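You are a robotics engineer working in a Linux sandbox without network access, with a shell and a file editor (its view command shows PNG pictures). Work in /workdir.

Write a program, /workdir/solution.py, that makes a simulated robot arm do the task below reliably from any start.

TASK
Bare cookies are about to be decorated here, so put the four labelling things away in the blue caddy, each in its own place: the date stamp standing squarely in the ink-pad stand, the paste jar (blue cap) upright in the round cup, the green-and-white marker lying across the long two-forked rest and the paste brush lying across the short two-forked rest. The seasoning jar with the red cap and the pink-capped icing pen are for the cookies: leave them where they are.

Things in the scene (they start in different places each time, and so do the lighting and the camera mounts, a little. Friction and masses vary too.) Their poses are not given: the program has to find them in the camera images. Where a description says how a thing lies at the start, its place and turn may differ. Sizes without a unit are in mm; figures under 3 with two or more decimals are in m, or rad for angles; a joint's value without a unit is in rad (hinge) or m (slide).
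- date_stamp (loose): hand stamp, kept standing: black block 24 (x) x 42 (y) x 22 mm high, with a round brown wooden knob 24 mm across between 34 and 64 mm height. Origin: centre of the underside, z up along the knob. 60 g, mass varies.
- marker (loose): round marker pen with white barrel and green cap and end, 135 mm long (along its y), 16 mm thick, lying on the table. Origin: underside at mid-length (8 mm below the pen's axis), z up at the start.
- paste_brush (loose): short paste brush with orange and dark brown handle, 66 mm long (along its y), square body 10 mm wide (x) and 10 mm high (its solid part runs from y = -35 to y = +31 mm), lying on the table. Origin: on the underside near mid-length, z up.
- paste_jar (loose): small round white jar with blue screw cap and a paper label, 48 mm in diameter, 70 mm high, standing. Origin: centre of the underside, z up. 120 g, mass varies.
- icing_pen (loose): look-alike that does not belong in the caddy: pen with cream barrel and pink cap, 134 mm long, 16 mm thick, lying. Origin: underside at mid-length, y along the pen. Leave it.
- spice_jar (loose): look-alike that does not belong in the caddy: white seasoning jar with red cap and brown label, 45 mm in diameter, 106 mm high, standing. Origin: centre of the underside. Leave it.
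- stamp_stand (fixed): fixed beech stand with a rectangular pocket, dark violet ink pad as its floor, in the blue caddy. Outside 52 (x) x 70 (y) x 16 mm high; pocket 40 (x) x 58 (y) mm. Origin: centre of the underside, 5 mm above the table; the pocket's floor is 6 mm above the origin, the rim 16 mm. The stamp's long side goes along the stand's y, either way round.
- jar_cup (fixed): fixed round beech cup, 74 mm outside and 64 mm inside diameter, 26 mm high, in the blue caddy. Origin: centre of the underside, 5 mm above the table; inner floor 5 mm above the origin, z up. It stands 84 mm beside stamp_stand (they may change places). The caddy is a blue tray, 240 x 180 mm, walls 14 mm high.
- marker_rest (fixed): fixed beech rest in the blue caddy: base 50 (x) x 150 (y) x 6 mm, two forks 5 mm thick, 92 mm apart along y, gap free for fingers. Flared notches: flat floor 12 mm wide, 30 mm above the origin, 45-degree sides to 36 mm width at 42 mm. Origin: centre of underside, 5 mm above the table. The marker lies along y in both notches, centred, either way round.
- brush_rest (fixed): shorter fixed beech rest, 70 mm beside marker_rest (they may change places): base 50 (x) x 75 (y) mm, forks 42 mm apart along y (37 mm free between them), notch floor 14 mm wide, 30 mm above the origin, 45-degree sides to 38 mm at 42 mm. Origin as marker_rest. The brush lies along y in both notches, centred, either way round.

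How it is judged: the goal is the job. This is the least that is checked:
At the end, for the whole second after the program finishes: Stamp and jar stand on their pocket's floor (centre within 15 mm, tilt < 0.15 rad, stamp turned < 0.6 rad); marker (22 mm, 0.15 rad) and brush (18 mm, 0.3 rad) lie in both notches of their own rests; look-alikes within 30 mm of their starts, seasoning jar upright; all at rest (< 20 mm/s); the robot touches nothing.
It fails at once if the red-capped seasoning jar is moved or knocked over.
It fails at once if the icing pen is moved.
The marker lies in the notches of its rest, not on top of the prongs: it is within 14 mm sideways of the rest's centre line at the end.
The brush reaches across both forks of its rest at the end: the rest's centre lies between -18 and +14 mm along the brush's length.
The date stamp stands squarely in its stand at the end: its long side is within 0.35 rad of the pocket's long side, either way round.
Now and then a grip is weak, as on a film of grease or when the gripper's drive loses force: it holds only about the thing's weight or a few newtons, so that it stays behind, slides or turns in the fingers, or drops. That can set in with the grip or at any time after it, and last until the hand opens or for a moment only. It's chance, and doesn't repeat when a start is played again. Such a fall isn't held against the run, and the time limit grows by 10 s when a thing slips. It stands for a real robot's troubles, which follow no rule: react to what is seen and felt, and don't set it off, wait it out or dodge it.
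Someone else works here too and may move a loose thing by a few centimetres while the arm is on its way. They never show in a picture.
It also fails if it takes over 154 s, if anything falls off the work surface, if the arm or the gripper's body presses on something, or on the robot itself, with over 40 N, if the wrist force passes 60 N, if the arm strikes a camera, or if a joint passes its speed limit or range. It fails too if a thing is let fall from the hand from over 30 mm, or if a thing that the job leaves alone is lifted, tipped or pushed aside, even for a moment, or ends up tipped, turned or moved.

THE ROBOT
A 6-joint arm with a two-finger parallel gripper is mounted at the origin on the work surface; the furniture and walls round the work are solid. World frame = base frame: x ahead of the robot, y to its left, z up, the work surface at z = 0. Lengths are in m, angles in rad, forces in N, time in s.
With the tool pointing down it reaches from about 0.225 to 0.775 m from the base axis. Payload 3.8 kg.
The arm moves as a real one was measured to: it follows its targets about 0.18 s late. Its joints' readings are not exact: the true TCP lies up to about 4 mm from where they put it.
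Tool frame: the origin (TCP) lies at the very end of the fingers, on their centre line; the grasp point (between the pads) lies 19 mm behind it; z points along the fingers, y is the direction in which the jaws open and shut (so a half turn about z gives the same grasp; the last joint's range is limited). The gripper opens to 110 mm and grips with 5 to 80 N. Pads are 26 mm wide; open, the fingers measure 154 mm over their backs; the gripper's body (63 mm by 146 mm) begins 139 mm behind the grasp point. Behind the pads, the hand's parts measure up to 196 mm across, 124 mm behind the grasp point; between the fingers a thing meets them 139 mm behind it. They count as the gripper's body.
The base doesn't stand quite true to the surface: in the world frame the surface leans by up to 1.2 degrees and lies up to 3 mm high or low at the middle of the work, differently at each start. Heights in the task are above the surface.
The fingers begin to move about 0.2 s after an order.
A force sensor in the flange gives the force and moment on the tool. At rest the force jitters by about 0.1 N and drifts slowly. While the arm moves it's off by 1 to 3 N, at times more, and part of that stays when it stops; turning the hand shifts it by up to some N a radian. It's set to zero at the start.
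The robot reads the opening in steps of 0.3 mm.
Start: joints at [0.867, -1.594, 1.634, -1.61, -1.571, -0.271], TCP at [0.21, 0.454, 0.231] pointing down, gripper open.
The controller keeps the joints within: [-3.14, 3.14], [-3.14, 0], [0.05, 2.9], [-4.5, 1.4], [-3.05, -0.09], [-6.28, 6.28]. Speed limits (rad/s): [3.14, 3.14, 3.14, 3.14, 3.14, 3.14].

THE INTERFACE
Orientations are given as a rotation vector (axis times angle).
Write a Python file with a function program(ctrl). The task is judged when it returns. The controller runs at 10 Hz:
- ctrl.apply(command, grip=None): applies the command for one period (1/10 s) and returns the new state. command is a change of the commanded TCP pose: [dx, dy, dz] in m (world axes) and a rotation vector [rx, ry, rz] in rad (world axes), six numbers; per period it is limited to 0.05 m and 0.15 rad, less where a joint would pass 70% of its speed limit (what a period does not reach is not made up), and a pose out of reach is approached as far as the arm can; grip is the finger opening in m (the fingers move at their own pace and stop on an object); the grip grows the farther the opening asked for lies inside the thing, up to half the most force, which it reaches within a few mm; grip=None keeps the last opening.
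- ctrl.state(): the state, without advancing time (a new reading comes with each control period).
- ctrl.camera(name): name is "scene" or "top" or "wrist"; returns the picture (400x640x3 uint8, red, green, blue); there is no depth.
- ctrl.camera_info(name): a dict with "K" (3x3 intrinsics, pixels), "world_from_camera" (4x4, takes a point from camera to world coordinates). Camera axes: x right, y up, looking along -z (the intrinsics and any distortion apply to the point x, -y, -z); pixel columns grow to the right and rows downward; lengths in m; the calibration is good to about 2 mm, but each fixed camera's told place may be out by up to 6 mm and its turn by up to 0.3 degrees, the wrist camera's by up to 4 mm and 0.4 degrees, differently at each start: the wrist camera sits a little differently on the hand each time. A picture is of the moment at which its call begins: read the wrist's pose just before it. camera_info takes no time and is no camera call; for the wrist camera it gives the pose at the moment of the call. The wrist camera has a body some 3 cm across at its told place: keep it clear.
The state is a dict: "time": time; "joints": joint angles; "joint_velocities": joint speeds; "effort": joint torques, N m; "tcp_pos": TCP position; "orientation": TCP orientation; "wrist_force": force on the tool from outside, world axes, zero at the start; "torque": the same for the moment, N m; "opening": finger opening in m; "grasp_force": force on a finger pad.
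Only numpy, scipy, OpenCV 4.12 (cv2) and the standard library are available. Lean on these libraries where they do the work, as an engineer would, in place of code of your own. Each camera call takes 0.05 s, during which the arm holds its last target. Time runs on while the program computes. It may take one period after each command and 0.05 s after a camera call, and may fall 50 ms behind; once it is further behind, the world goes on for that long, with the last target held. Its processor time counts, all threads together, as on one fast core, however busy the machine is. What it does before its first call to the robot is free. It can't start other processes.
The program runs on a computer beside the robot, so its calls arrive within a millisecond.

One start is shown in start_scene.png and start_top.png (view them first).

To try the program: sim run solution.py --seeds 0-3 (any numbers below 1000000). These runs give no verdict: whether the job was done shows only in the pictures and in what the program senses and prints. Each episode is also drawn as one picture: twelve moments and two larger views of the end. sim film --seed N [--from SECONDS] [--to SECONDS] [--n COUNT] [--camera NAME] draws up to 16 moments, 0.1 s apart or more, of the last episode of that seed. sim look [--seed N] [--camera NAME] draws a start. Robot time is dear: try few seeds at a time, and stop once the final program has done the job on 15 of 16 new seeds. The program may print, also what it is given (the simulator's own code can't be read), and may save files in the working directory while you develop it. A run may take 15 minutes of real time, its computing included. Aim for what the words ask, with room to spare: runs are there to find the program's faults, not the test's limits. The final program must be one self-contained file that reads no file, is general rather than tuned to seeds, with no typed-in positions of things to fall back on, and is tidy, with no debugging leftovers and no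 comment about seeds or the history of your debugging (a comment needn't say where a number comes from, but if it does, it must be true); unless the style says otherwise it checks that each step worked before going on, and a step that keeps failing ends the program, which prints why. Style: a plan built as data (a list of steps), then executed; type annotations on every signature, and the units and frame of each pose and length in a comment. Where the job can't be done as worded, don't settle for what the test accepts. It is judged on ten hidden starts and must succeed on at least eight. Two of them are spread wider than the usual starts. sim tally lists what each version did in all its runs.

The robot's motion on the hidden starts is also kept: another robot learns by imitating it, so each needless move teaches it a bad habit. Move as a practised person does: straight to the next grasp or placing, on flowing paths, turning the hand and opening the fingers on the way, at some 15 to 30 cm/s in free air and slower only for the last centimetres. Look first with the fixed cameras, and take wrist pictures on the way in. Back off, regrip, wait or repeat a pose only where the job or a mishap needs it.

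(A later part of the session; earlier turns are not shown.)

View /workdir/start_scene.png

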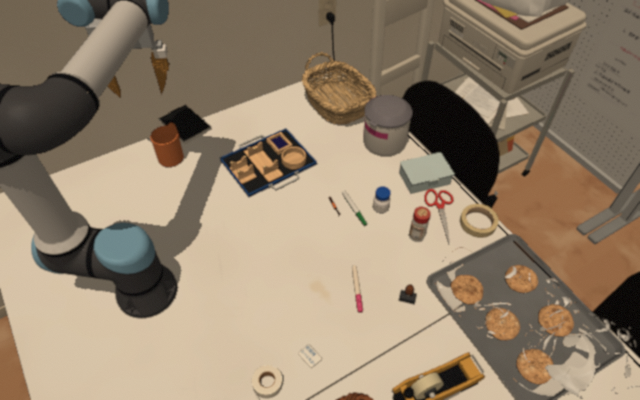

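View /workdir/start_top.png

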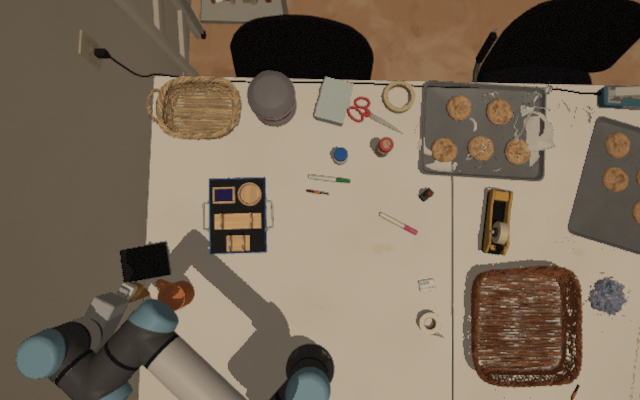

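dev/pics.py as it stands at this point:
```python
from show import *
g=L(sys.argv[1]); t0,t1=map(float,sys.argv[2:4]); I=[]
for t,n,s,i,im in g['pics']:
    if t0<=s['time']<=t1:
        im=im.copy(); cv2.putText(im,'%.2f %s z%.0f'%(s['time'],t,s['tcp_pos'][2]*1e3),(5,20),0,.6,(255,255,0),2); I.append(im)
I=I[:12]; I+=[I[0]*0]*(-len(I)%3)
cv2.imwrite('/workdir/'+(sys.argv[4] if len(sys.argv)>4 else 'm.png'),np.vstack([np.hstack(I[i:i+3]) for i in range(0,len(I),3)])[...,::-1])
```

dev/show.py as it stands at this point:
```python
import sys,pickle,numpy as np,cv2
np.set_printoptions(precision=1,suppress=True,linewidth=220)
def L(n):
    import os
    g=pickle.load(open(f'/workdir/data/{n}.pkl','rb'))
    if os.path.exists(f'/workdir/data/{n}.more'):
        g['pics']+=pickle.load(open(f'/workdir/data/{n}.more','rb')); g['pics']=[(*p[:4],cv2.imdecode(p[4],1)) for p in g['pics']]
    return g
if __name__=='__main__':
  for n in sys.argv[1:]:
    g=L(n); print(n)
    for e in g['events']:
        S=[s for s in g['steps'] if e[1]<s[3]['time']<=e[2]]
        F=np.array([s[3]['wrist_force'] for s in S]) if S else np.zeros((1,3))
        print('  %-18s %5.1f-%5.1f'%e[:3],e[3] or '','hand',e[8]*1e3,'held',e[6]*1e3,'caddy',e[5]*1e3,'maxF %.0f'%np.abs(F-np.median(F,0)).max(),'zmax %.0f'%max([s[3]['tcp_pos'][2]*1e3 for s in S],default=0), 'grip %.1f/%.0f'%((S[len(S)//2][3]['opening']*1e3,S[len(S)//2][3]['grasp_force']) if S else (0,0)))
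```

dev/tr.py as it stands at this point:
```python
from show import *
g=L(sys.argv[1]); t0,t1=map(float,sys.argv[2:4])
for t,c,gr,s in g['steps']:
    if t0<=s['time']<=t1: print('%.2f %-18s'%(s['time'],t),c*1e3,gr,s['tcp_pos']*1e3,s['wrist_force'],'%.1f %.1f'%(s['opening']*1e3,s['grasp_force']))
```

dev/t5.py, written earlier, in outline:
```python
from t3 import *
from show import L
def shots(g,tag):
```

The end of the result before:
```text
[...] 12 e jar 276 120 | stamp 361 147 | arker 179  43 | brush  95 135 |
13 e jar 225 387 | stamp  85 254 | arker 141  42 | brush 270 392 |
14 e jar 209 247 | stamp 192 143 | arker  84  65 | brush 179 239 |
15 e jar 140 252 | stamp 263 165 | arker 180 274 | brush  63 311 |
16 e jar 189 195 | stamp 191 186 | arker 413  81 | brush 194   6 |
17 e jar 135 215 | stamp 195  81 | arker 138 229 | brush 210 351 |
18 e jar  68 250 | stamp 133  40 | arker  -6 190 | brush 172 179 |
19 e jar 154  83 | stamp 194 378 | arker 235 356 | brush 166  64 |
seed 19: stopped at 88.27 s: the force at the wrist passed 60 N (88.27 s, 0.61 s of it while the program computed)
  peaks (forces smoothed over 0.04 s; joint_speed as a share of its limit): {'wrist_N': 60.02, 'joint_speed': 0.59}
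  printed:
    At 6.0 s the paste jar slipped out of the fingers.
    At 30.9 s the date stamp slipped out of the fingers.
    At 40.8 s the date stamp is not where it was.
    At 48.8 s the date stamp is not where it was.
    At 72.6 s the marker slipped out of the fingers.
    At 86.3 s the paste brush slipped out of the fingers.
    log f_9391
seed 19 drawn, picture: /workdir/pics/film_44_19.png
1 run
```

```bash
cd /workdir/dev && python3 pics.py e_2260 20.5 24.9 m.png; python3 show.py f_9391; python3 tr.py f_9391 85.5 89; python3 pics.py f_9391 85.5 89 m2.png; sim tally | tail -3; sim film --seed 18 --from 21.3 --to 24.8 --n 6 --camera scene
```

View /workdir/m.png

View /workdir/m2.png

```text
f_9391
  Survey               0.0-  0.0  hand [ 209.7  453.9  231.1 1138.    -0. ] held [0. 0. 0. 0.] caddy [ 532.5  308.2    0.8 6074.8] maxF 0 zmax 0 grip 0.0/0
  Pick paste jar       0.0-  4.5  hand [ 559.3   48.5   30.4 1138.     0. ] held [  0.    0.  -30.1   0. ] caddy [ 532.5  308.2    0.8 6074.8] maxF 2 zmax 231 grip 71.9/0
  Place paste jar      4.5-  6.0 the paste jar slipped out of the fingers hand [ 583.4  227.5  118.  1138.5   -0.3] held [  0.    0.  -30.1   0. ] caddy [ 529.2  304.1   -2.2 6053.5] maxF 2 zmax 126 grip 43.7/40
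  Find paste jar       6.0-  7.8  hand [ 566.7  191.3  149.9 1138.    -0. ] held [  0.    0.  -30.1   0. ] caddy [ 529.2  304.1   -2.2 6053.5] maxF 1 zmax 150 grip 65.9/0
  Pick paste jar       7.8- 13.0  hand [  566.4   126.1    12.3 -1903.    450. ] held [  -0.3    0.   -13.2 6283.2] caddy [ 529.2  304.1   -2.2 6053.5] maxF 3 zmax 150 grip 71.9/0
  StandUp paste jar   13.0- 16.6  hand [  567.8   109.6    39.6 -1510.8  -951. ] held [  -0.3    0.   -13.2 6283.2] caddy [ 529.2  304.1   -2.2 6053.5] maxF 20 zmax 108 grip 44.4/40
  Find paste jar      16.6- 18.8  hand [  564.2   166.1   150.  -1510.7    -0.3] held [  -0.3    0.   -13.2 6283.2] caddy [ 529.2  304.1   -2.2 6053.5] maxF 1 zmax 150 grip 71.2/0
  Pick paste jar      18.8- 21.0  hand [  561.1   126.6    31.5 -1510.7     0.3] held [  0.    0.  -30.1   0. ] caddy [ 529.2  304.1   -2.2 6053.5] maxF 1 zmax 150 grip 71.9/0
  Place paste jar     21.0- 23.7  hand [  584.2   243.3    43.7 -1510.7     0.3] held [  0.    0.  -30.1   0. ] caddy [ 528.   299.6   -1.  6055.6] maxF 2 zmax 118 grip 43.3/17
  Pick date stamp     23.7- 28.5  hand [  519.3  -386.7     9.1 -2418.4     0.3] held [   0.1    0.   -14.9 3141.6] caddy [ 528.   299.6   -1.  6055.6] maxF 2 zmax 145 grip 48.0/0
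  Place date stamp    28.5- 30.9 the date stamp slipped out of the fingers hand [  573.1    62.3   137.1 -1992.2     0.3] held [   0.1    0.   -14.9 3141.6] caddy [ 528.   299.6   -1.  6055.6] maxF 2 zmax 137 grip 19.2/40
  Find date stamp     30.9- 32.3  hand [  586.6   100.    150.  -1916.4     0.3] held [   0.1    0.   -14.9 3141.6] caddy [ 528.   299.6   -1.  6055.6] maxF 2 zmax 150 grip 42.0/0
  Pick date stamp     32.3- 40.8 the date stamp is not where it was hand [  519.4   134.     74.5 -4311.6   449.8] held [   0.1    0.   -14.9 3141.6] caddy [ 528.   299.6   -1.  6055.6] maxF 2 zmax 150 grip 48.0/0
  Find date stamp     40.8- 42.6  hand [  547.9    93.9   150.  -4234.      0.2] held [   0.1    0.   -14.9 3141.6] caddy [ 528.   299.6   -1.  6055.6] maxF 2 zmax 150 grip 48.0/0
  Pick date stamp     42.6- 48.8 the date stamp is not where it was hand [  518.4   132.7    35.9 -3669.8   448.6] held [   0.1    0.   -14.9 3141.6] caddy [ 528.   299.6   -1.  6055.6] maxF 2 zmax 150 grip 48.0/0
  Find date stamp     48.8- 50.8  hand [  563.3   113.4   150.  -3560.3    -0.1] held [   0.1    0.   -14.9 3141.6] caddy [ 528.   299.6   -1.  6055.6] maxF 2 zmax 150 grip 48.0/0
  Pick date stamp     50.8- 53.9  hand [  520.    129.6     5.3 -3875.1   450.1] held [  -8.     0.    -8.1 6283.2] caddy [ 528.   299.6   -1.  6055.6] maxF 2 zmax 150 grip 48.0/0
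  StandUp date stamp  53.9- 57.6  hand [  522.7   134.8    42.6 -4399.1  -951.1] held [  -8.     0.    -8.1 6283.2] caddy [ 528.   299.6   -1.  6055.6] maxF 24 zmax 117 grip 15.5/40
  Find date stamp     57.6- 59.8  hand [  538.2    86.2   150.  -4399.2    -0.2] held [  -8.     0.    -8.1 6283.2] caddy [ 528.   299.6   -1.  6055.6] maxF 2 zmax 150 grip 47.0/0
  Pick date stamp     59.8- 62.0  hand [  545.    110.3    14.7 -4099.5     0.2] held [   0.1    0.   -14.8 6283.2] caddy [ 528.   299.6   -1.  6055.6] maxF 1 zmax 150 grip 48.0/0
  Place date stamp    62.0- 66.3  hand [  602.8   324.6    29.6 -1802.4     0.2] held [   0.1    0.   -14.8 6283.2] caddy [ 527.4  299.5   -0.5 6053.6] maxF 2 zmax 137 grip 18.8/40
  Pick marker         66.3- 71.1  hand [  357.3  -353.2    -5.4 -1419.3    -0. ] held [  -1.4    0.   -13.9 6283.2] caddy [ 527.4  299.5   -0.5 6053.6] maxF 25 zmax 138 grip 40.0/0
  Place marker        71.1- 72.6 the marker slipped out of the fingers hand [  387.6  -121.8   101.6 -1530.2    -0. ] held [  -1.4    0.   -13.9 6283.2] caddy [ 527.4  299.5   -0.5 6053.6] maxF 2 zmax 102 grip 9.4/40
  Find marker         72.6- 74.0  hand [  388.2   -81.8   149.9 -1584.5     0.1] held [  -1.4    0.   -13.9 6283.2] caddy [ 527.4  299.5   -0.5 6053.6] maxF 2 zmax 150 grip 33.9/0
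  Pick marker         74.0- 76.4  hand [  376.4  -178.3    -4.4 -1550.7    -1.2] held [  -1.     0.    -2.1 6283.2] caddy [ 527.4  299.5   -0.5 6053.6] maxF 19 zmax 150 grip 31.9/0
  Place marker        76.4- 80.2  hand [  442.3   315.5    43.8 -1798.5     0. ] held [  -1.     0.    -2.1 6283.2] caddy [ 527.9  296.9    1.4 6055.8] maxF 2 zmax 113 grip 9.4/40
  Pick paste brush    80.2- 83.9  hand [  418.7   -68.8    -1.6 -1134.8     0. ] held [  -0.     0.    -2.6 3141.6] caddy [ 527.9  296.9    1.4 6055.8] maxF 2 zmax 107 grip 33.9/0
  Place paste brush   83.9- 86.3 the paste brush slipped out of the fingers hand [  511.5   302.     70.8 -1790.9    -0.2] held [  -0.     0.    -2.6 3141.6] caddy [ 528.3  298.    -1.3 6056.2] maxF 2 zmax 113 grip 3.7/40
  Find paste brush    86.3- 86.7  hand [  511.2   301.8    58.5 -1798.1    -0. ] held [  -0.     0.    -2.6 3141.6] caddy [ 528.3  298.    -1.3 6056.2] maxF 1 zmax 64 grip 21.5/0
  Pick paste brush    86.7- 88.3  hand [  510.1   301.6     5.1 -1632.5     1.6] held [  -0.     0.    -2.6 3141.6] caddy [ 528.3  298.    -1.3 6056.2] maxF 65 zmax 82 grip 25.9/0
85.63 Place paste brush  [  6.8  27.2   0.3   0.    0.  -41.3] None [489.  210.2 112.2] [-0.7 -2.1 -0. ] 3.7 40.0
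85.73 Place paste brush  [  6.4  25.6  -2.9   0.    0.  -27.7] 0.017696 [494.5 231.9 113. ] [-0.5 -1.8  0.4] 3.7 40.0
85.83 Place paste brush  [  4.5  18.1  -7.1   0.    0.  -12.3] None [500.6 255.7 111.8] [-0.6 -0.5  0.5] 3.7 40.0
85.98 Place paste brush  [  2.6   9.3 -12.5   0.    0.    1.3] 0.0 [506.9 283.  105.3] [-0.6 -0.4  0.4] 16.8 0.0
86.08 Place paste brush  [  0.4   1.1 -14.5   0.    0.    1.7] None [509.6 293.6  97.3] [-0.4 -0.7  0.4] 17.5 0.0
86.18 Place paste brush  [  0.1   0.2 -10.3   0.    0.    0.8] None [511.  299.3  85.6] [-0.1 -0.5 -0.2] 3.0 0.0
86.33 Place paste brush  [-0.3 -0.5 -7.8  0.   0.  -4.4] None [511.5 302.   70.8] [ 0.1 -0.5 -0. ] 0.3 0.0
86.43 Find paste brush   [-0.2 -0.3  0.   0.   0.  -2.7] 0.027999999999999997 [511.5 302.2  63.9] [ 0.1 -1.5 -1.1] 0.3 0.0
86.53 Find paste brush   [-0.1 -0.1  0.   0.   0.  -1.1] 0.027999999999999997 [511.3 302.   60.3] [-0.5 -1.6 -0.4] 0.3 0.0
86.63 Find paste brush   [0. 0. 0. 0. 0. 0.] 0.027999999999999997 [511.2 301.9  59. ] [ 0.1 -1.4 -0.4] 21.5 0.0
86.73 Find paste brush   [0. 0. 0. 0. 0. 0.] 0.027999999999999997 [511.2 301.8  58.5] [ 0.4 -1.5  0.1] 27.2 0.0
86.96 Pick paste brush   [0.  0.  4.6 0.  0.  0. ] None [511.1 301.8  58.6] [ 0.2 -1.7 -0.4] 27.9 0.0
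87.06 Pick paste brush   [-0.1 -0.1 11.2  0.   0.  26.4] None [511.  301.7  61.2] [ 0.1 -1.2 -1.3] 27.9 0.0
87.21 Pick paste brush   [ -0.3  -0.7   9.7   0.    0.  101.1] 0.026000000000000002 [511.2 301.7  70.8] [-0.2 -0.9 -1.4] 27.9 0.0
87.31 Pick paste brush   [-0.6 -1.2  1.6  0.   0.  54.7] 0.026000000000000002 [511.  301.3  77.7] [ 0.1 -1.2  0.3] 27.9 0.0
87.41 Pick paste brush   [-0.  -0.1 -9.7  0.   0.   9.9] 0.026000000000000002 [510.8 300.6  82. ] [ 0.3 -1.5  0.8] 26.2 0.0
87.56 Pick paste brush   [ -0.9   0.  -17.4   0.    0.   -9. ] 0.026000000000000002 [510.4 299.9  77.1] [ 0.2 -0.9  0.7] 25.9 0.0
87.66 Pick paste brush   [ -0.4   0.  -20.6   0.    0.   -3.6] 0.026000000000000002 [510.2 300.   66.7] [ 0.7 -1.4  1. ] 25.9 0.0
87.76 Pick paste brush   [ -0.1   0.  -14.5   0.    0.   -1.4] 0.026000000000000002 [509.7 299.9  50.6] [-0.1 -1.1  0.1] 25.9 0.0
87.91 Pick paste brush   [ -0.3   0.9 -11.    0.    0.   -8.2] 0.026000000000000002 [508.9 299.8  29.7] [0.  0.  1.3] 25.9 0.5
88.01 Pick paste brush   [-0.1  0.4 -7.6  0.   0.  -3.3] 0.026000000000000002 [508.9 300.5  19.9] [0.5 0.  2.3] 25.9 0.8
88.11 Pick paste brush   [-0.   0.2 -5.5  0.   0.  -1.3] 0.026000000000000002 [508.6 300.9  11.2] [-0.2 -1.1  5.3] 25.9 3.6
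88.26 Pick paste brush   [ 0.7  1.5 -4.7  0.   0.  -5.6] 0.026000000000000002 [510.1 301.6   5.1] [-20.2 -10.6  65.5] 25.9 32.8
version 8, dev/recorded.py: 3 runs, on seeds 16-18; peak wrist force 24 N, highest fall 1 mm, largest shift of a thing to be left alone 0 mm
version 9, dev/recorded.py: 1 runs, on seeds 19; peak wrist force 60 N, highest fall 105 mm, largest shift of a thing to be left alone 0 mm
The program as it stands hasn't run.
picture: /workdir/dev/pics/part_0_18.png
```

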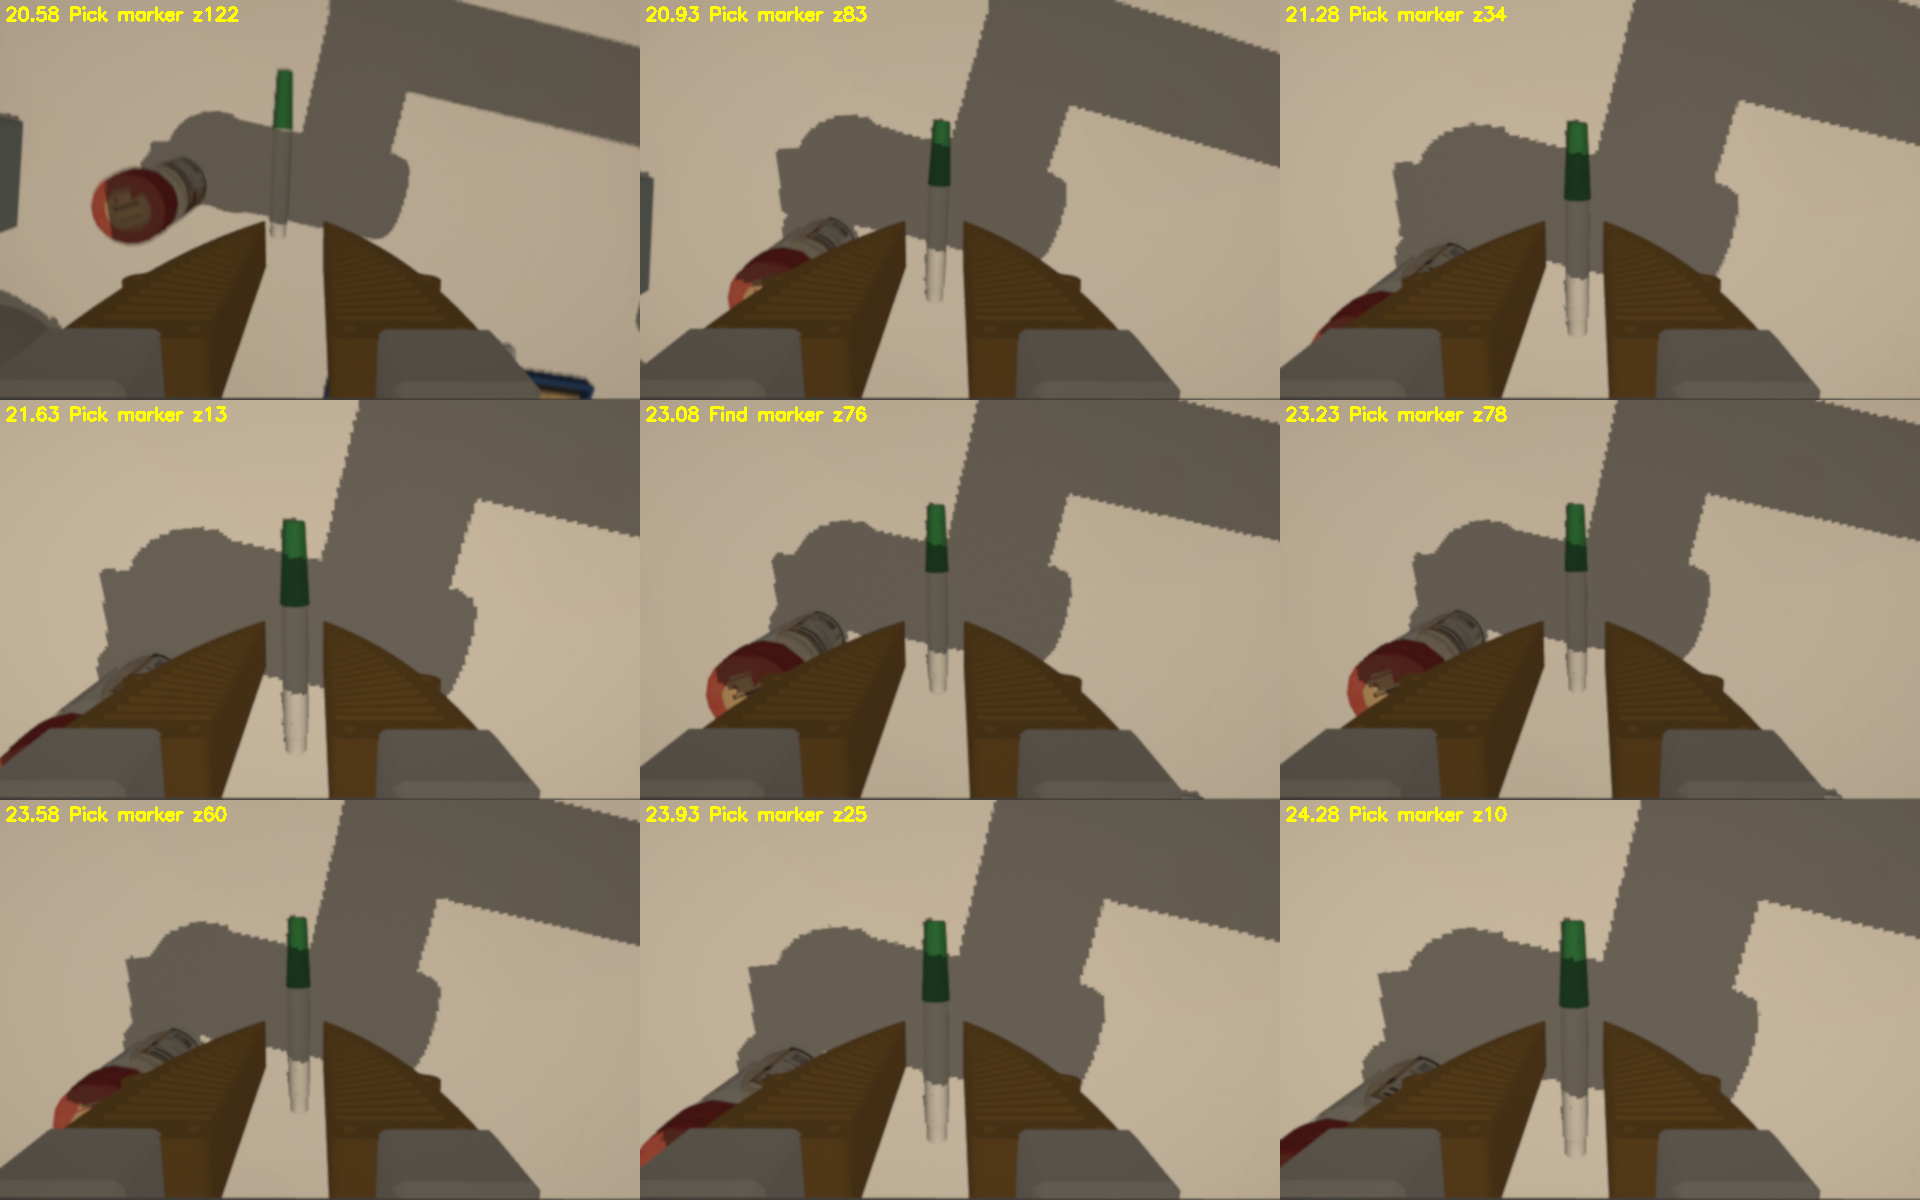

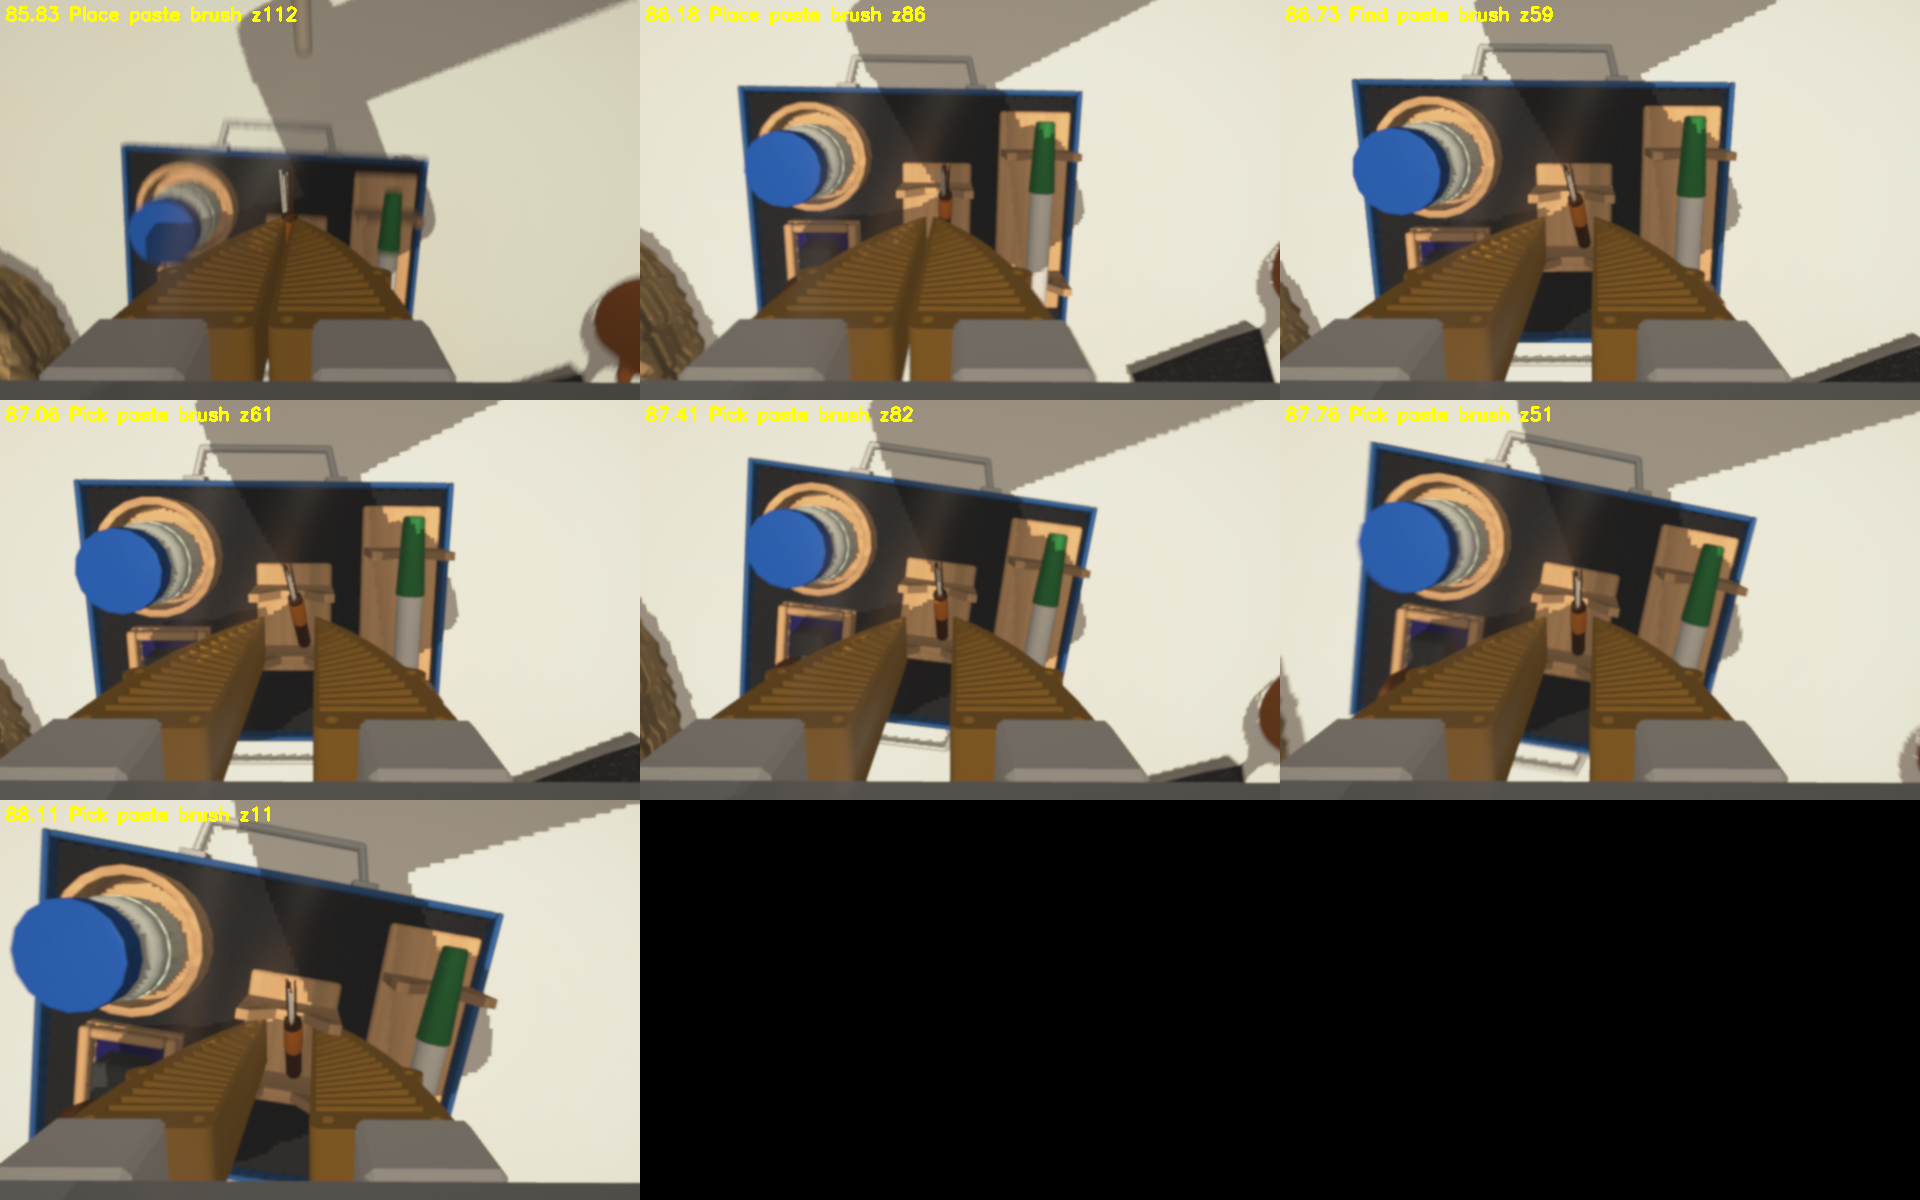

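```bash
cd /workdir/dev && cat > t23.py <<'E'
from t5 import *
np.set_printoptions(precision=1)
n,tag,t0,t1=sys.argv[1],sys.argv[2],float(sys.argv[3]),float(sys.argv[4]); g=L(n); th=[t for t in THINGS if t.name in tag][0]
m=th.fallen.model if len(sys.argv)>5 else th.upright.model
prev=[e for e in g['events'] if e[2]<=t0+.1][-1]; est=roughly(prev[4][th.name]); print(est.pose*1e3); I=[]
for sh,s,im in shots(g,tag):
    if not t0<=s['time']<=t1: continue
    r=observe(sh,m,est.loosened(.0015,.0007,.02),.09); q=fit(sh,m,roughly(r.estimate.pose,.003,.03,.05))
    print('%.2f'%s['time'],s['tcp_pos']*1e3,r.estimate.pose*1e3,'sz %.1f agree %.2f view %.2f'%(np.sqrt(r.estimate.covariance[2,2])*1e3,r.agreement,r.in_view),'free z %.1f'%(q.estimate.pose[2]*1e3))
    if r.agreement>.4: est=r.estimate
    I.append(draw(sh,im,m,r.estimate.pose,sh.pixels(transform(r.estimate.pose,m.patches[0].points).mean(0)),70))
I=I[:20]; I+=[I[0]*0]*(-len(I)%4)
save('../m.png',np.vstack([np.hstack(I[i:i+4]) for i in range(0,len(I),4)]))
E
python3 t23.py f_9391 'Pick date stamp' 32.3 54 f;  cp ../m.png ../m2.png; python3 t23.py f_9391 'Pick marker' 74 76.4;python3 t23.py f_9391 'Pick marker' 66.3 71.1;  python3 tr.py f_9391 69.3 71.2
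```

View /workdir/m.png

View /workdir/m2.png

```text
[ 530.9  130.2   -2.  2833. ]
32.43 [586.5 100.1 149.9] [ 531.4  129.5    1.2 2832.7] sz 2.3 agree 0.78 view 0.82 free z 2.3
32.78 [575.  105.8 138.8] [ 530.9  130.2    1.3 2830.8] sz 1.8 agree 0.69 view 0.88 free z -16.8
33.13 [560.9 113.2 125. ] [ 530.2  130.7   -0.3 2821.4] sz 1.4 agree 0.66 view 1.00 free z -17.5
33.48 [549.6 119.3 112.6] [ 529.8  130.7   -1.6 2807.9] sz 1.1 agree 0.75 view 1.00 free z -4.0
33.83 [539.5 124.6  99.3] [ 526.8  126.     1.6 2521.5] sz 1.3 agree 0.66 view 1.00 free z 5.6
34.18 [529.7 128.1  86. ] [ 525.4  125.8    1.  2471.6] sz 1.3 agree 0.50 view 1.00 free z 20.4
34.53 [521.3 130.6  63.1] [ 524.5  125.4    0.7 2395.9] sz 1.3 agree 0.48 view 1.00 free z 1.5
35.08 [519.  130.6  44.2] [ 524.9  125.3    0.5 2390.4] sz 1.3 agree 0.55 view 1.00 free z 2.4
35.43 [519.3 130.6  51.9] [ 524.8  125.     0.6 2357.1] sz 1.3 agree 0.49 view 1.00 free z 2.0
35.78 [519.3 130.8  56.6] [ 527.6  126.9    1.1 2525.4] sz 1.2 agree 0.57 view 0.84 free z 7.4
36.13 [519.1 131.   60. ] [ 527.8  127.4    2.  2524.8] sz 1.1 agree 0.60 view 0.89 free z 7.9
36.48 [519.7 130.8  61.8] [ 527.8  127.3    1.5 2528.8] sz 1.0 agree 0.55 view 0.89 free z 3.4
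36.83 [520.3 130.7  63.4] [ 531.3  124.6    2.2 2561.9] sz 0.9 agree 0.67 view 0.86 free z 1.6
37.18 [520.9 130.5  64.9] [ 531.6  124.4    1.7 2571.5] sz 0.9 agree 0.68 view 0.86 free z 15.6
37.53 [521.4 130.3  66.1] [ 531.8  124.1    1.3 2589.5] sz 1.0 agree 0.57 view 0.88 free z 6.8
37.88 [521.9 130.1  67.3] [ 531.8  124.7    1.4 2595.6] sz 1.1 agree 0.52 view 0.89 free z 7.3
38.23 [522.4 130.   68.4] [ 532.2  125.     1.6 2610.2] sz 1.2 agree 0.46 view 0.88 free z -0.3
38.58 [522.7 130.   69.6] [ 532.1  125.4    1.9 2630.1] sz 1.2 agree 0.54 view 0.89 free z -0.2
38.93 [523.  130.1  70.8] [ 532.1  126.1    2.  2636.6] sz 1.2 agree 0.51 view 0.89 free z -2.0
39.28 [522.2 130.6  71.5] [ 532.9  124.     0.7 2608.7] sz 1.2 agree 0.57 view 0.91 free z -4.0
39.63 [520.6 132.   72.2] [ 528.3  123.6    3.2 2351.5] sz 1.6 agree 0.51 view 0.93 free z 12.0
39.98 [519.6 132.6  73.1] [ 528.1  128.2    4.4 2484.4] sz 1.2 agree 0.61 view 0.95 free z 13.5
40.33 [519.5 133.1  73.9] [ 528.3  129.2    5.5 2509.4] sz 1.1 agree 0.62 view 0.95 free z 12.5
40.68 [519.5 133.7  74.4] [ 529.8  128.2    6.8 2547.2] sz 1.2 agree 0.67 view 0.93 free z 8.1
42.73 [547.8  94.  149.8] [ 527.   124.1    5.3 2381.8] sz 1.6 agree 0.62 view 1.00 free z -2.7
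43.08 [542.  103.4 132.7] [ 526.2  124.3    2.1 2394.7] sz 1.4 agree 0.63 view 1.00 free z -8.4
43.43 [533.4 116.7 108.6] [ 589.4  210.5    5.2 3045.9] sz 1.3 agree 0.70 view 1.00 free z 4.1
43.78 [526.4 127.9  83.9] [ 500.4  146.7    3.8 5575.1] sz 1.6 agree 0.37 view 1.00 free z -0.1
44.13 [521.4 132.8  61.2] [ 522.7  126.7    4.7 2453.4] sz 1.6 agree 0.47 view 0.88 free z 3.9
44.48 [520.3 133.3  59.6] [ 522.8  126.7    5.  2505.6] sz 1.2 agree 0.52 view 0.89 free z 8.0
44.83 [519.4 133.6  58.5] [ 523.3  127.     5.2 2602. ] sz 1.6 agree 0.55 view 0.91 free z 10.5
45.18 [518.5 133.9  57.3] [ 522.9  126.4    6.8 2652.5] sz 1.6 agree 0.61 view 0.91 free z 8.3
45.53 [517.5 134.3  56.2] [ 522.1  125.     9.5 2703.6] sz 1.3 agree 0.72 view 0.89 free z 10.9
45.88 [517.3 134.   55.1] [ 521.   124.2   11.2 2710.6] sz 1.2 agree 0.73 view 0.89 free z 12.2
46.23 [517.3 133.4  53.9] [ 519.7  125.    12.  2663. ] sz 1.2 agree 0.70 view 0.91 free z 10.9
46.58 [517.  132.8  53.2] [ 519.1  126.3   11.7 2603.5] sz 1.2 agree 0.56 view 0.80 free z 14.3
46.93 [516.6 132.2  53. ] [ 519.   127.2   10.6 2519.5] sz 1.4 agree 0.54 view 0.82 free z 15.5
47.28 [516.2 131.8  52.7] [ 519.9  127.9    9.  2464.6] sz 1.4 agree 0.53 view 0.86 free z 4.4
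47.63 [517.1 133.2  48.4] [ 520.3  128.     7.8 2436.6] sz 1.4 agree 0.55 view 0.84 free z 4.2
47.98 [517.2 133.1  38.3] [ 520.9  127.8    6.4 2404.9] sz 1.4 agree 0.51 view 0.84 free z 2.7
48.33 [517.2 132.3  37.1] [ 524.6  131.5    5.2 2714.2] sz 1.5 agree 0.55 view 0.84 free z 5.7
48.68 [518.  132.5  36.2] [ 525.1  131.1    4.2 2723.6] sz 1.4 agree 0.50 view 0.86 free z 3.5
50.93 [563.2 113.5 149.8] [ 530.   129.6    3.2 2799.1] sz 1.5 agree 0.64 view 1.00 free z -0.5
51.28 [553.  118.5 129.6] [ 529.5  129.6    0.6 2786.7] sz 1.4 agree 0.66 view 1.00 free z -5.4
51.63 [531.9 129.4  82.9] [ 528.   130.4    0.3 2796.6] sz 1.4 agree 0.30 view 1.00 free z 15.5
51.98 [522.6 132.3  37.3] [ 527.5  130.4   -0.9 2797.8] sz 1.2 agree 0.48 view 1.00 free z -4.2
52.33 [521.4 131.6  22.9] [ 524.4  125.    -1.  2368.7] sz 1.5 agree 0.53 view 0.84 free z -16.1
52.68 [520.3 130.7  21.8] [ 525.1  124.8   -1.7 2385.1] sz 1.3 agree 0.57 view 1.00 free z -14.9
53.03 [520.1 129.9  18.4] [ 525.2  125.    -1.5 2402.7] sz 1.3 agree 0.54 view 1.00 free z -14.0
[ 375.5 -181.7  -19.  4725.9]
74.18 [388.2 -82.  149.8] [ 375.1 -181.5  -17.9 4732.4] sz 4.0 agree 1.00 view 0.80 free z -16.2
74.53 [ 386.  -101.3  135.5] [ 375.2 -182.4  -17.1 4730.4] sz 1.9 agree 1.00 view 1.00 free z -16.9
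74.88 [ 379.5 -156.3   89.1] [ 375.8 -180.6  -19.9 4731.1] sz 1.5 agree 1.00 view 1.00 free z -23.0
75.23 [ 376.  -180.6   29.2] [ 376.4 -177.7  -18.2 4733.8] sz 1.5 agree 0.80 view 1.00 free z -7.1
75.58 [ 376.1 -178.9   -0. ] [ 376.6 -177.3  -14.3 4730.4] sz 1.5 agree 0.80 view 1.00 free z -4.8
75.93 [ 376.8 -178.4   -8. ] [ 376.1 -177.2   -6.6 4730.2] sz 0.9 agree 1.00 view 1.00 free z -3.8
[ 363.1 -342.7   -0.  4883.3]
69.38 [ 396.  -254.5  108.5] [ 354.4 -358.2   -8.5 4885.6] sz 4.4 agree 1.00 view 0.70 free z -36.4
69.73 [ 365.3 -334.4   75.4] [ 355.9 -354.5  -24.4 4865.8] sz 1.8 agree 1.00 view 1.00 free z -29.9
70.08 [ 356.  -355.2   18.1] [ 358.1 -351.8  -22.3 4861.6] sz 1.8 agree 0.80 view 1.00 free z -8.3
70.53 [ 357.8 -353.5  -10.7] [ 358.4 -351.6  -19.4 4859.5] sz 1.8 agree 0.80 view 1.00 free z -5.6
69.38 Pick marker        [ -9.1 -25.4  -7.2   0.    0.    9.1] 0.04 [ 396.  -254.5  108.5] [-0.2 -1.  -0.4] 40.0 0.0
69.53 Pick marker        [-13.7 -33.  -16.6   0.    0.    7.7] 0.04 [ 383.4 -288.5  100.4] [0.7 0.8 0.3] 40.0 0.0
69.63 Pick marker        [ -7.7 -19.4 -17.6   0.    0.    3.5] 0.04 [ 374.3 -312.3   90.3] [-0.6 -1.  -0.5] 40.0 0.0
69.73 Pick marker        [ -2.7  -6.6 -18.7   0.    0.    1. ] 0.04 [ 365.3 -334.4   75.4] [-0.1 -2.   0.6] 40.0 0.0
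69.88 Pick marker        [  0.6   1.6 -25.1   0.    0.  -11.8] 0.04 [ 357.6 -351.9   52.2] [-1.4 -1.7  0.8] 40.0 0.0
69.98 Pick marker        [  0.2   0.6 -14.3   0.    0.   -4.7] 0.04 [ 356.4 -355.    34.9] [-0.2 -2.  -1.1] 40.0 0.0
70.08 Pick marker        [ 0.1  0.3 -9.   0.   0.  -1.9] 0.04 [ 356.  -355.2   18.1] [ 0.  -0.7 -0.8] 40.0 0.0
70.23 Pick marker        [ 1.3  1.7 -5.   0.   0.  -3.3] 0.04 [ 355.9 -354.6    2.1] [ 0.1 -1.4 -1.2] 40.0 0.0
70.33 Pick marker        [ 0.5  0.7 -4.1  0.   0.  -1.3] 0.04 [ 356.6 -353.8   -3.8] [-0.1 -1.6  0.3] 40.0 0.0
70.43 Pick marker        [ 0.2  0.3 -3.2  0.   0.  -0.5] 0.04 [ 357.3 -353.1   -8.4] [-1.4 -1.6  8.4] 40.0 4.3
70.53 Pick marker        [-0.8 -1.1  7.7 -0.1 -0.   1.9] None [ 357.8 -353.5  -10.7] [-5.3  2.  24.5] 40.0 12.6
70.68 Pick marker        [0. 0. 2. 0. 0. 0.] None [ 357.5 -353.4   -8.4] [-2.2 -0.2  6.9] 40.0 3.4
70.78 Pick marker        [0. 0. 0. 0. 0. 0.] 0.0 [ 357.3 -353.2   -6.8] [ 0.1 -1.3 -0.2] 40.0 0.0
70.88 Pick marker        [0. 0. 0. 0. 0. 0.] 0.0 [ 357.3 -353.2   -5.9] [-0.1 -1.5 -0.4] 40.0 0.0
70.98 Pick marker        [0. 0. 0. 0. 0. 0.] 0.0 [ 357.3 -353.2   -5.6] [ 0.9 -1.1  0.1] 14.4 2.2
71.08 Pick marker        [0. 0. 0. 0. 0. 0.] 0.0 [ 357.3 -353.2   -5.4] [ 0.3 -1.4 -0.4] 9.4 40.0
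71.18 Place marker       [0.  0.  4.6 0.  0.  0. ] None [ 357.2 -353.1   -5.2] [-0.2 -1.4 -1.1] 9.4 40.0
```

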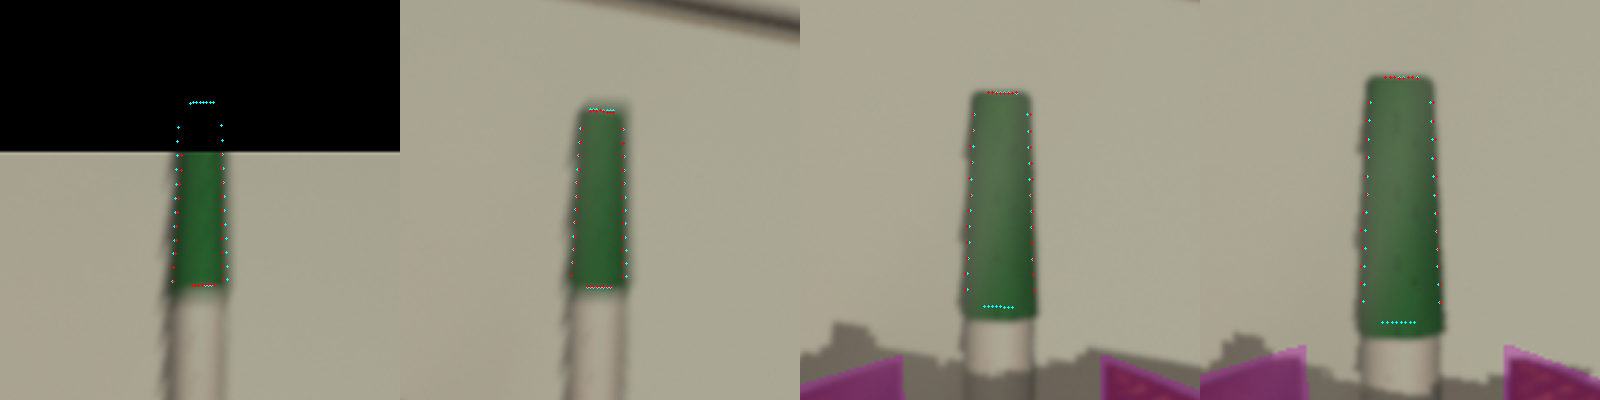

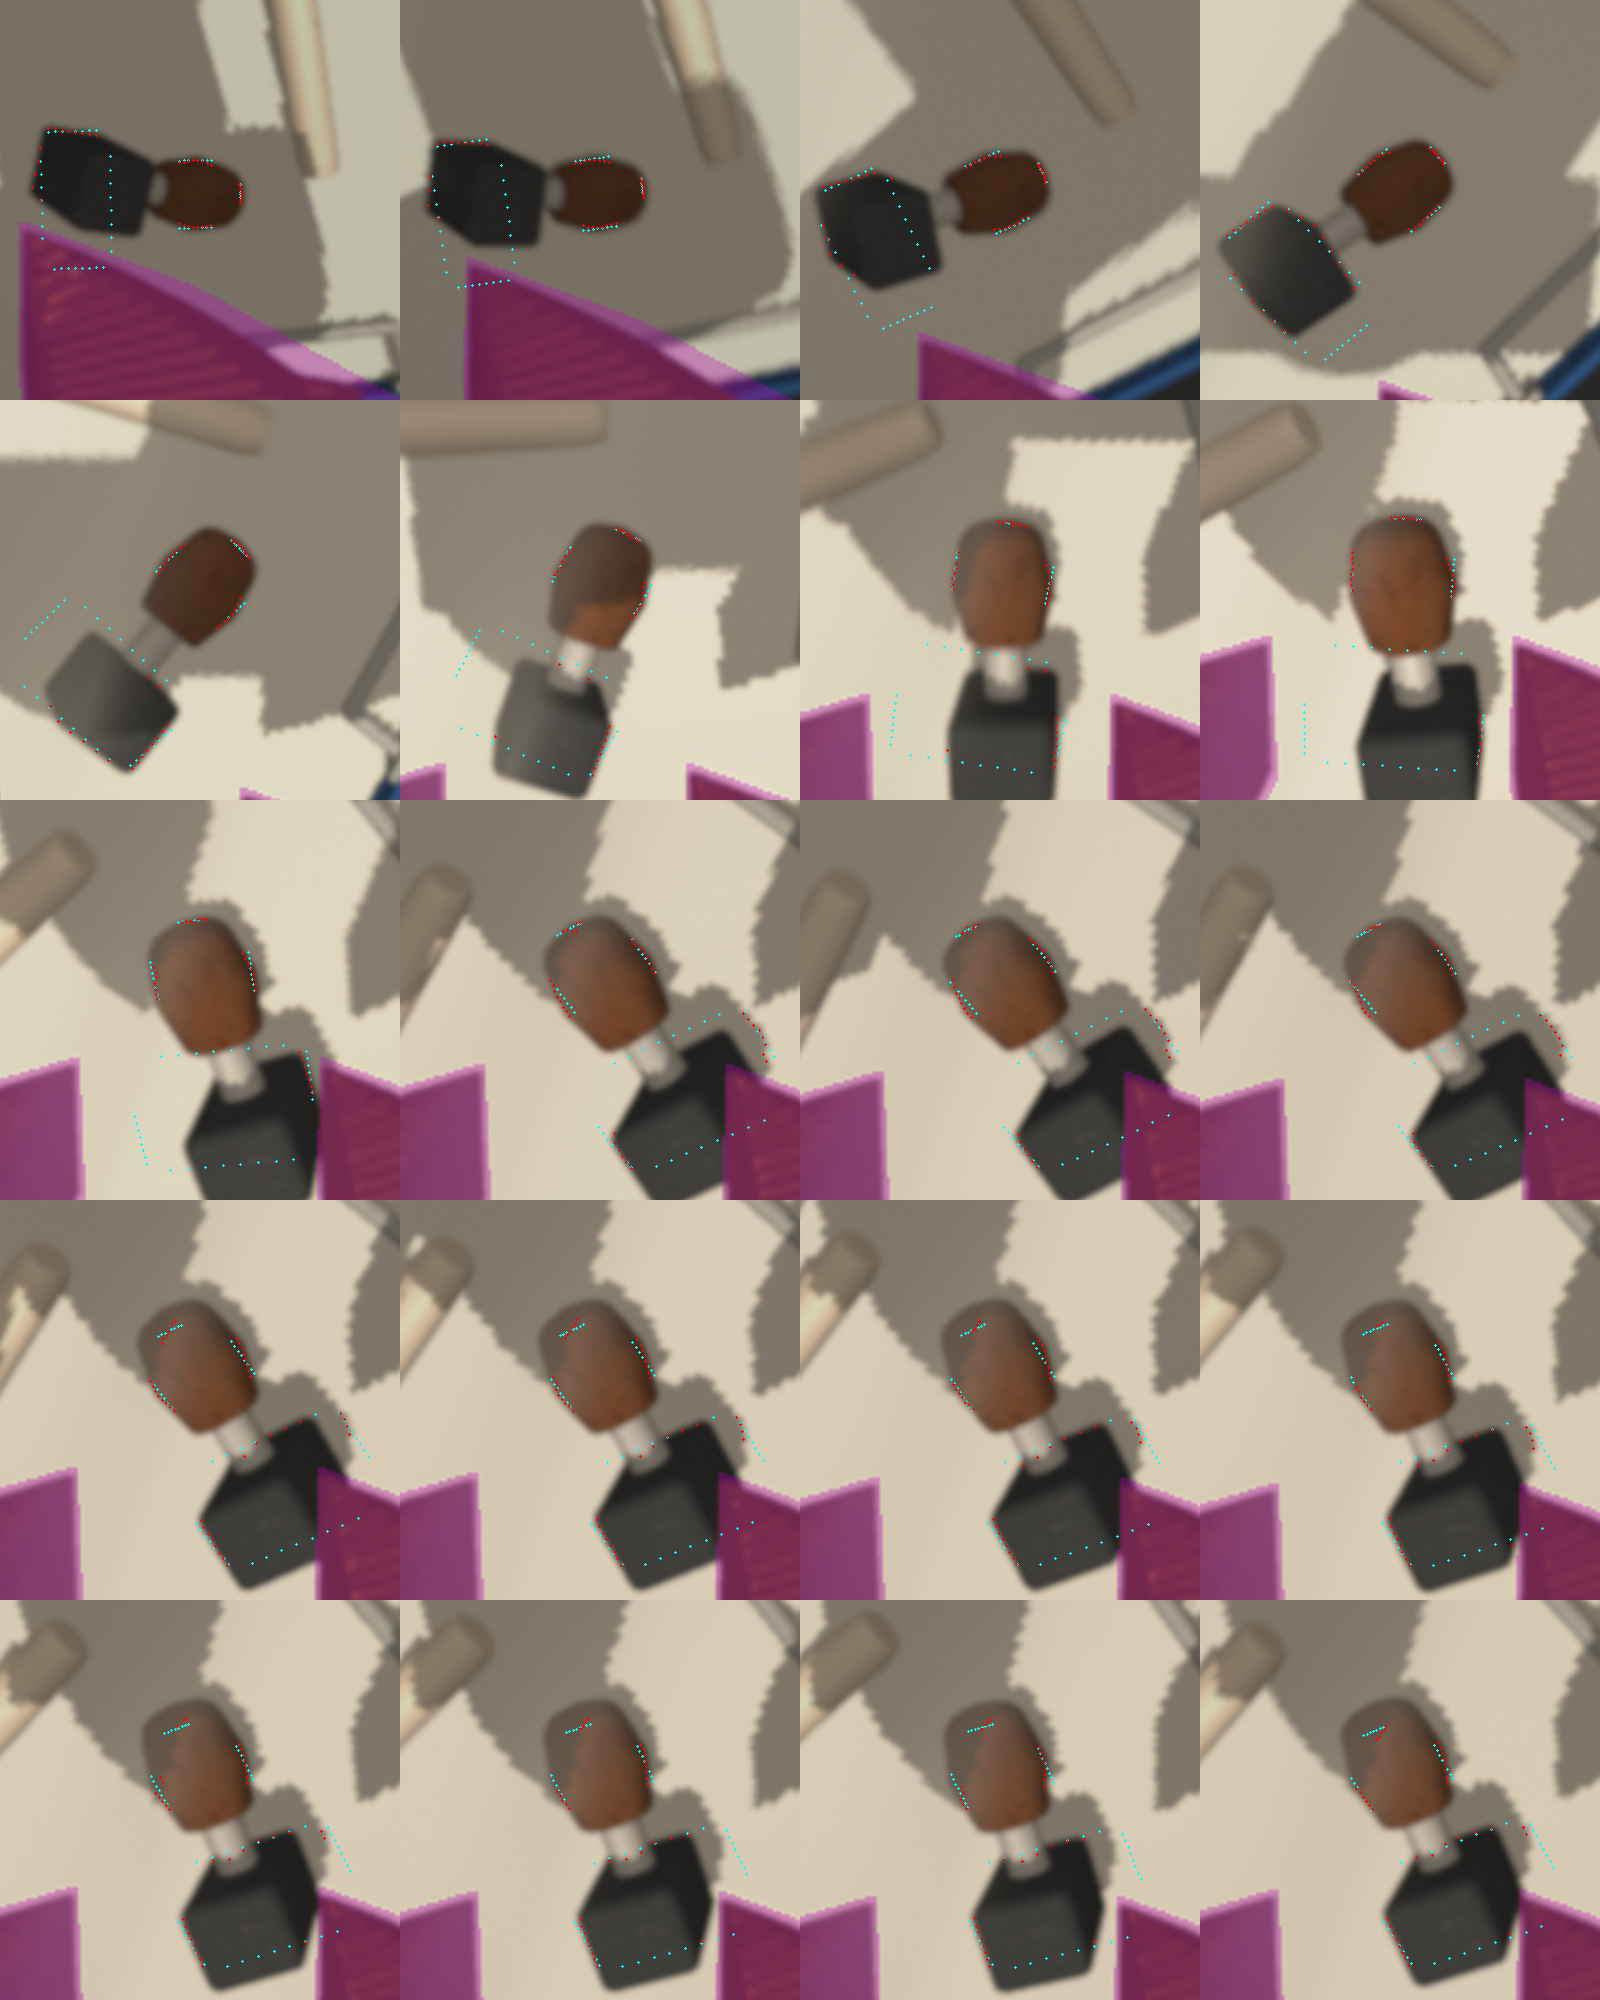

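```bash
cd /workdir && time sim look --seed 500 --camera top; sim look --help; python3 -c "
import cv2,glob;f=sorted(glob.glob('pics/*look*'));print(f[-3:]);print(cv2.imread(f[-1]).shape)"
```

```text
picture: /workdir/pics/look_7.png
usage: sim look [-h] [--seed SEED] [--camera CAMERA]

options:
  -h, --help       show this help message and exit
  --seed SEED
  --camera CAMERA
['pics/look_5.png', 'pics/look_6.png', 'pics/look_7.png']
(400, 640, 3)

real	0m3.477s
user	0m0.038s
sys	0m0.017s
```

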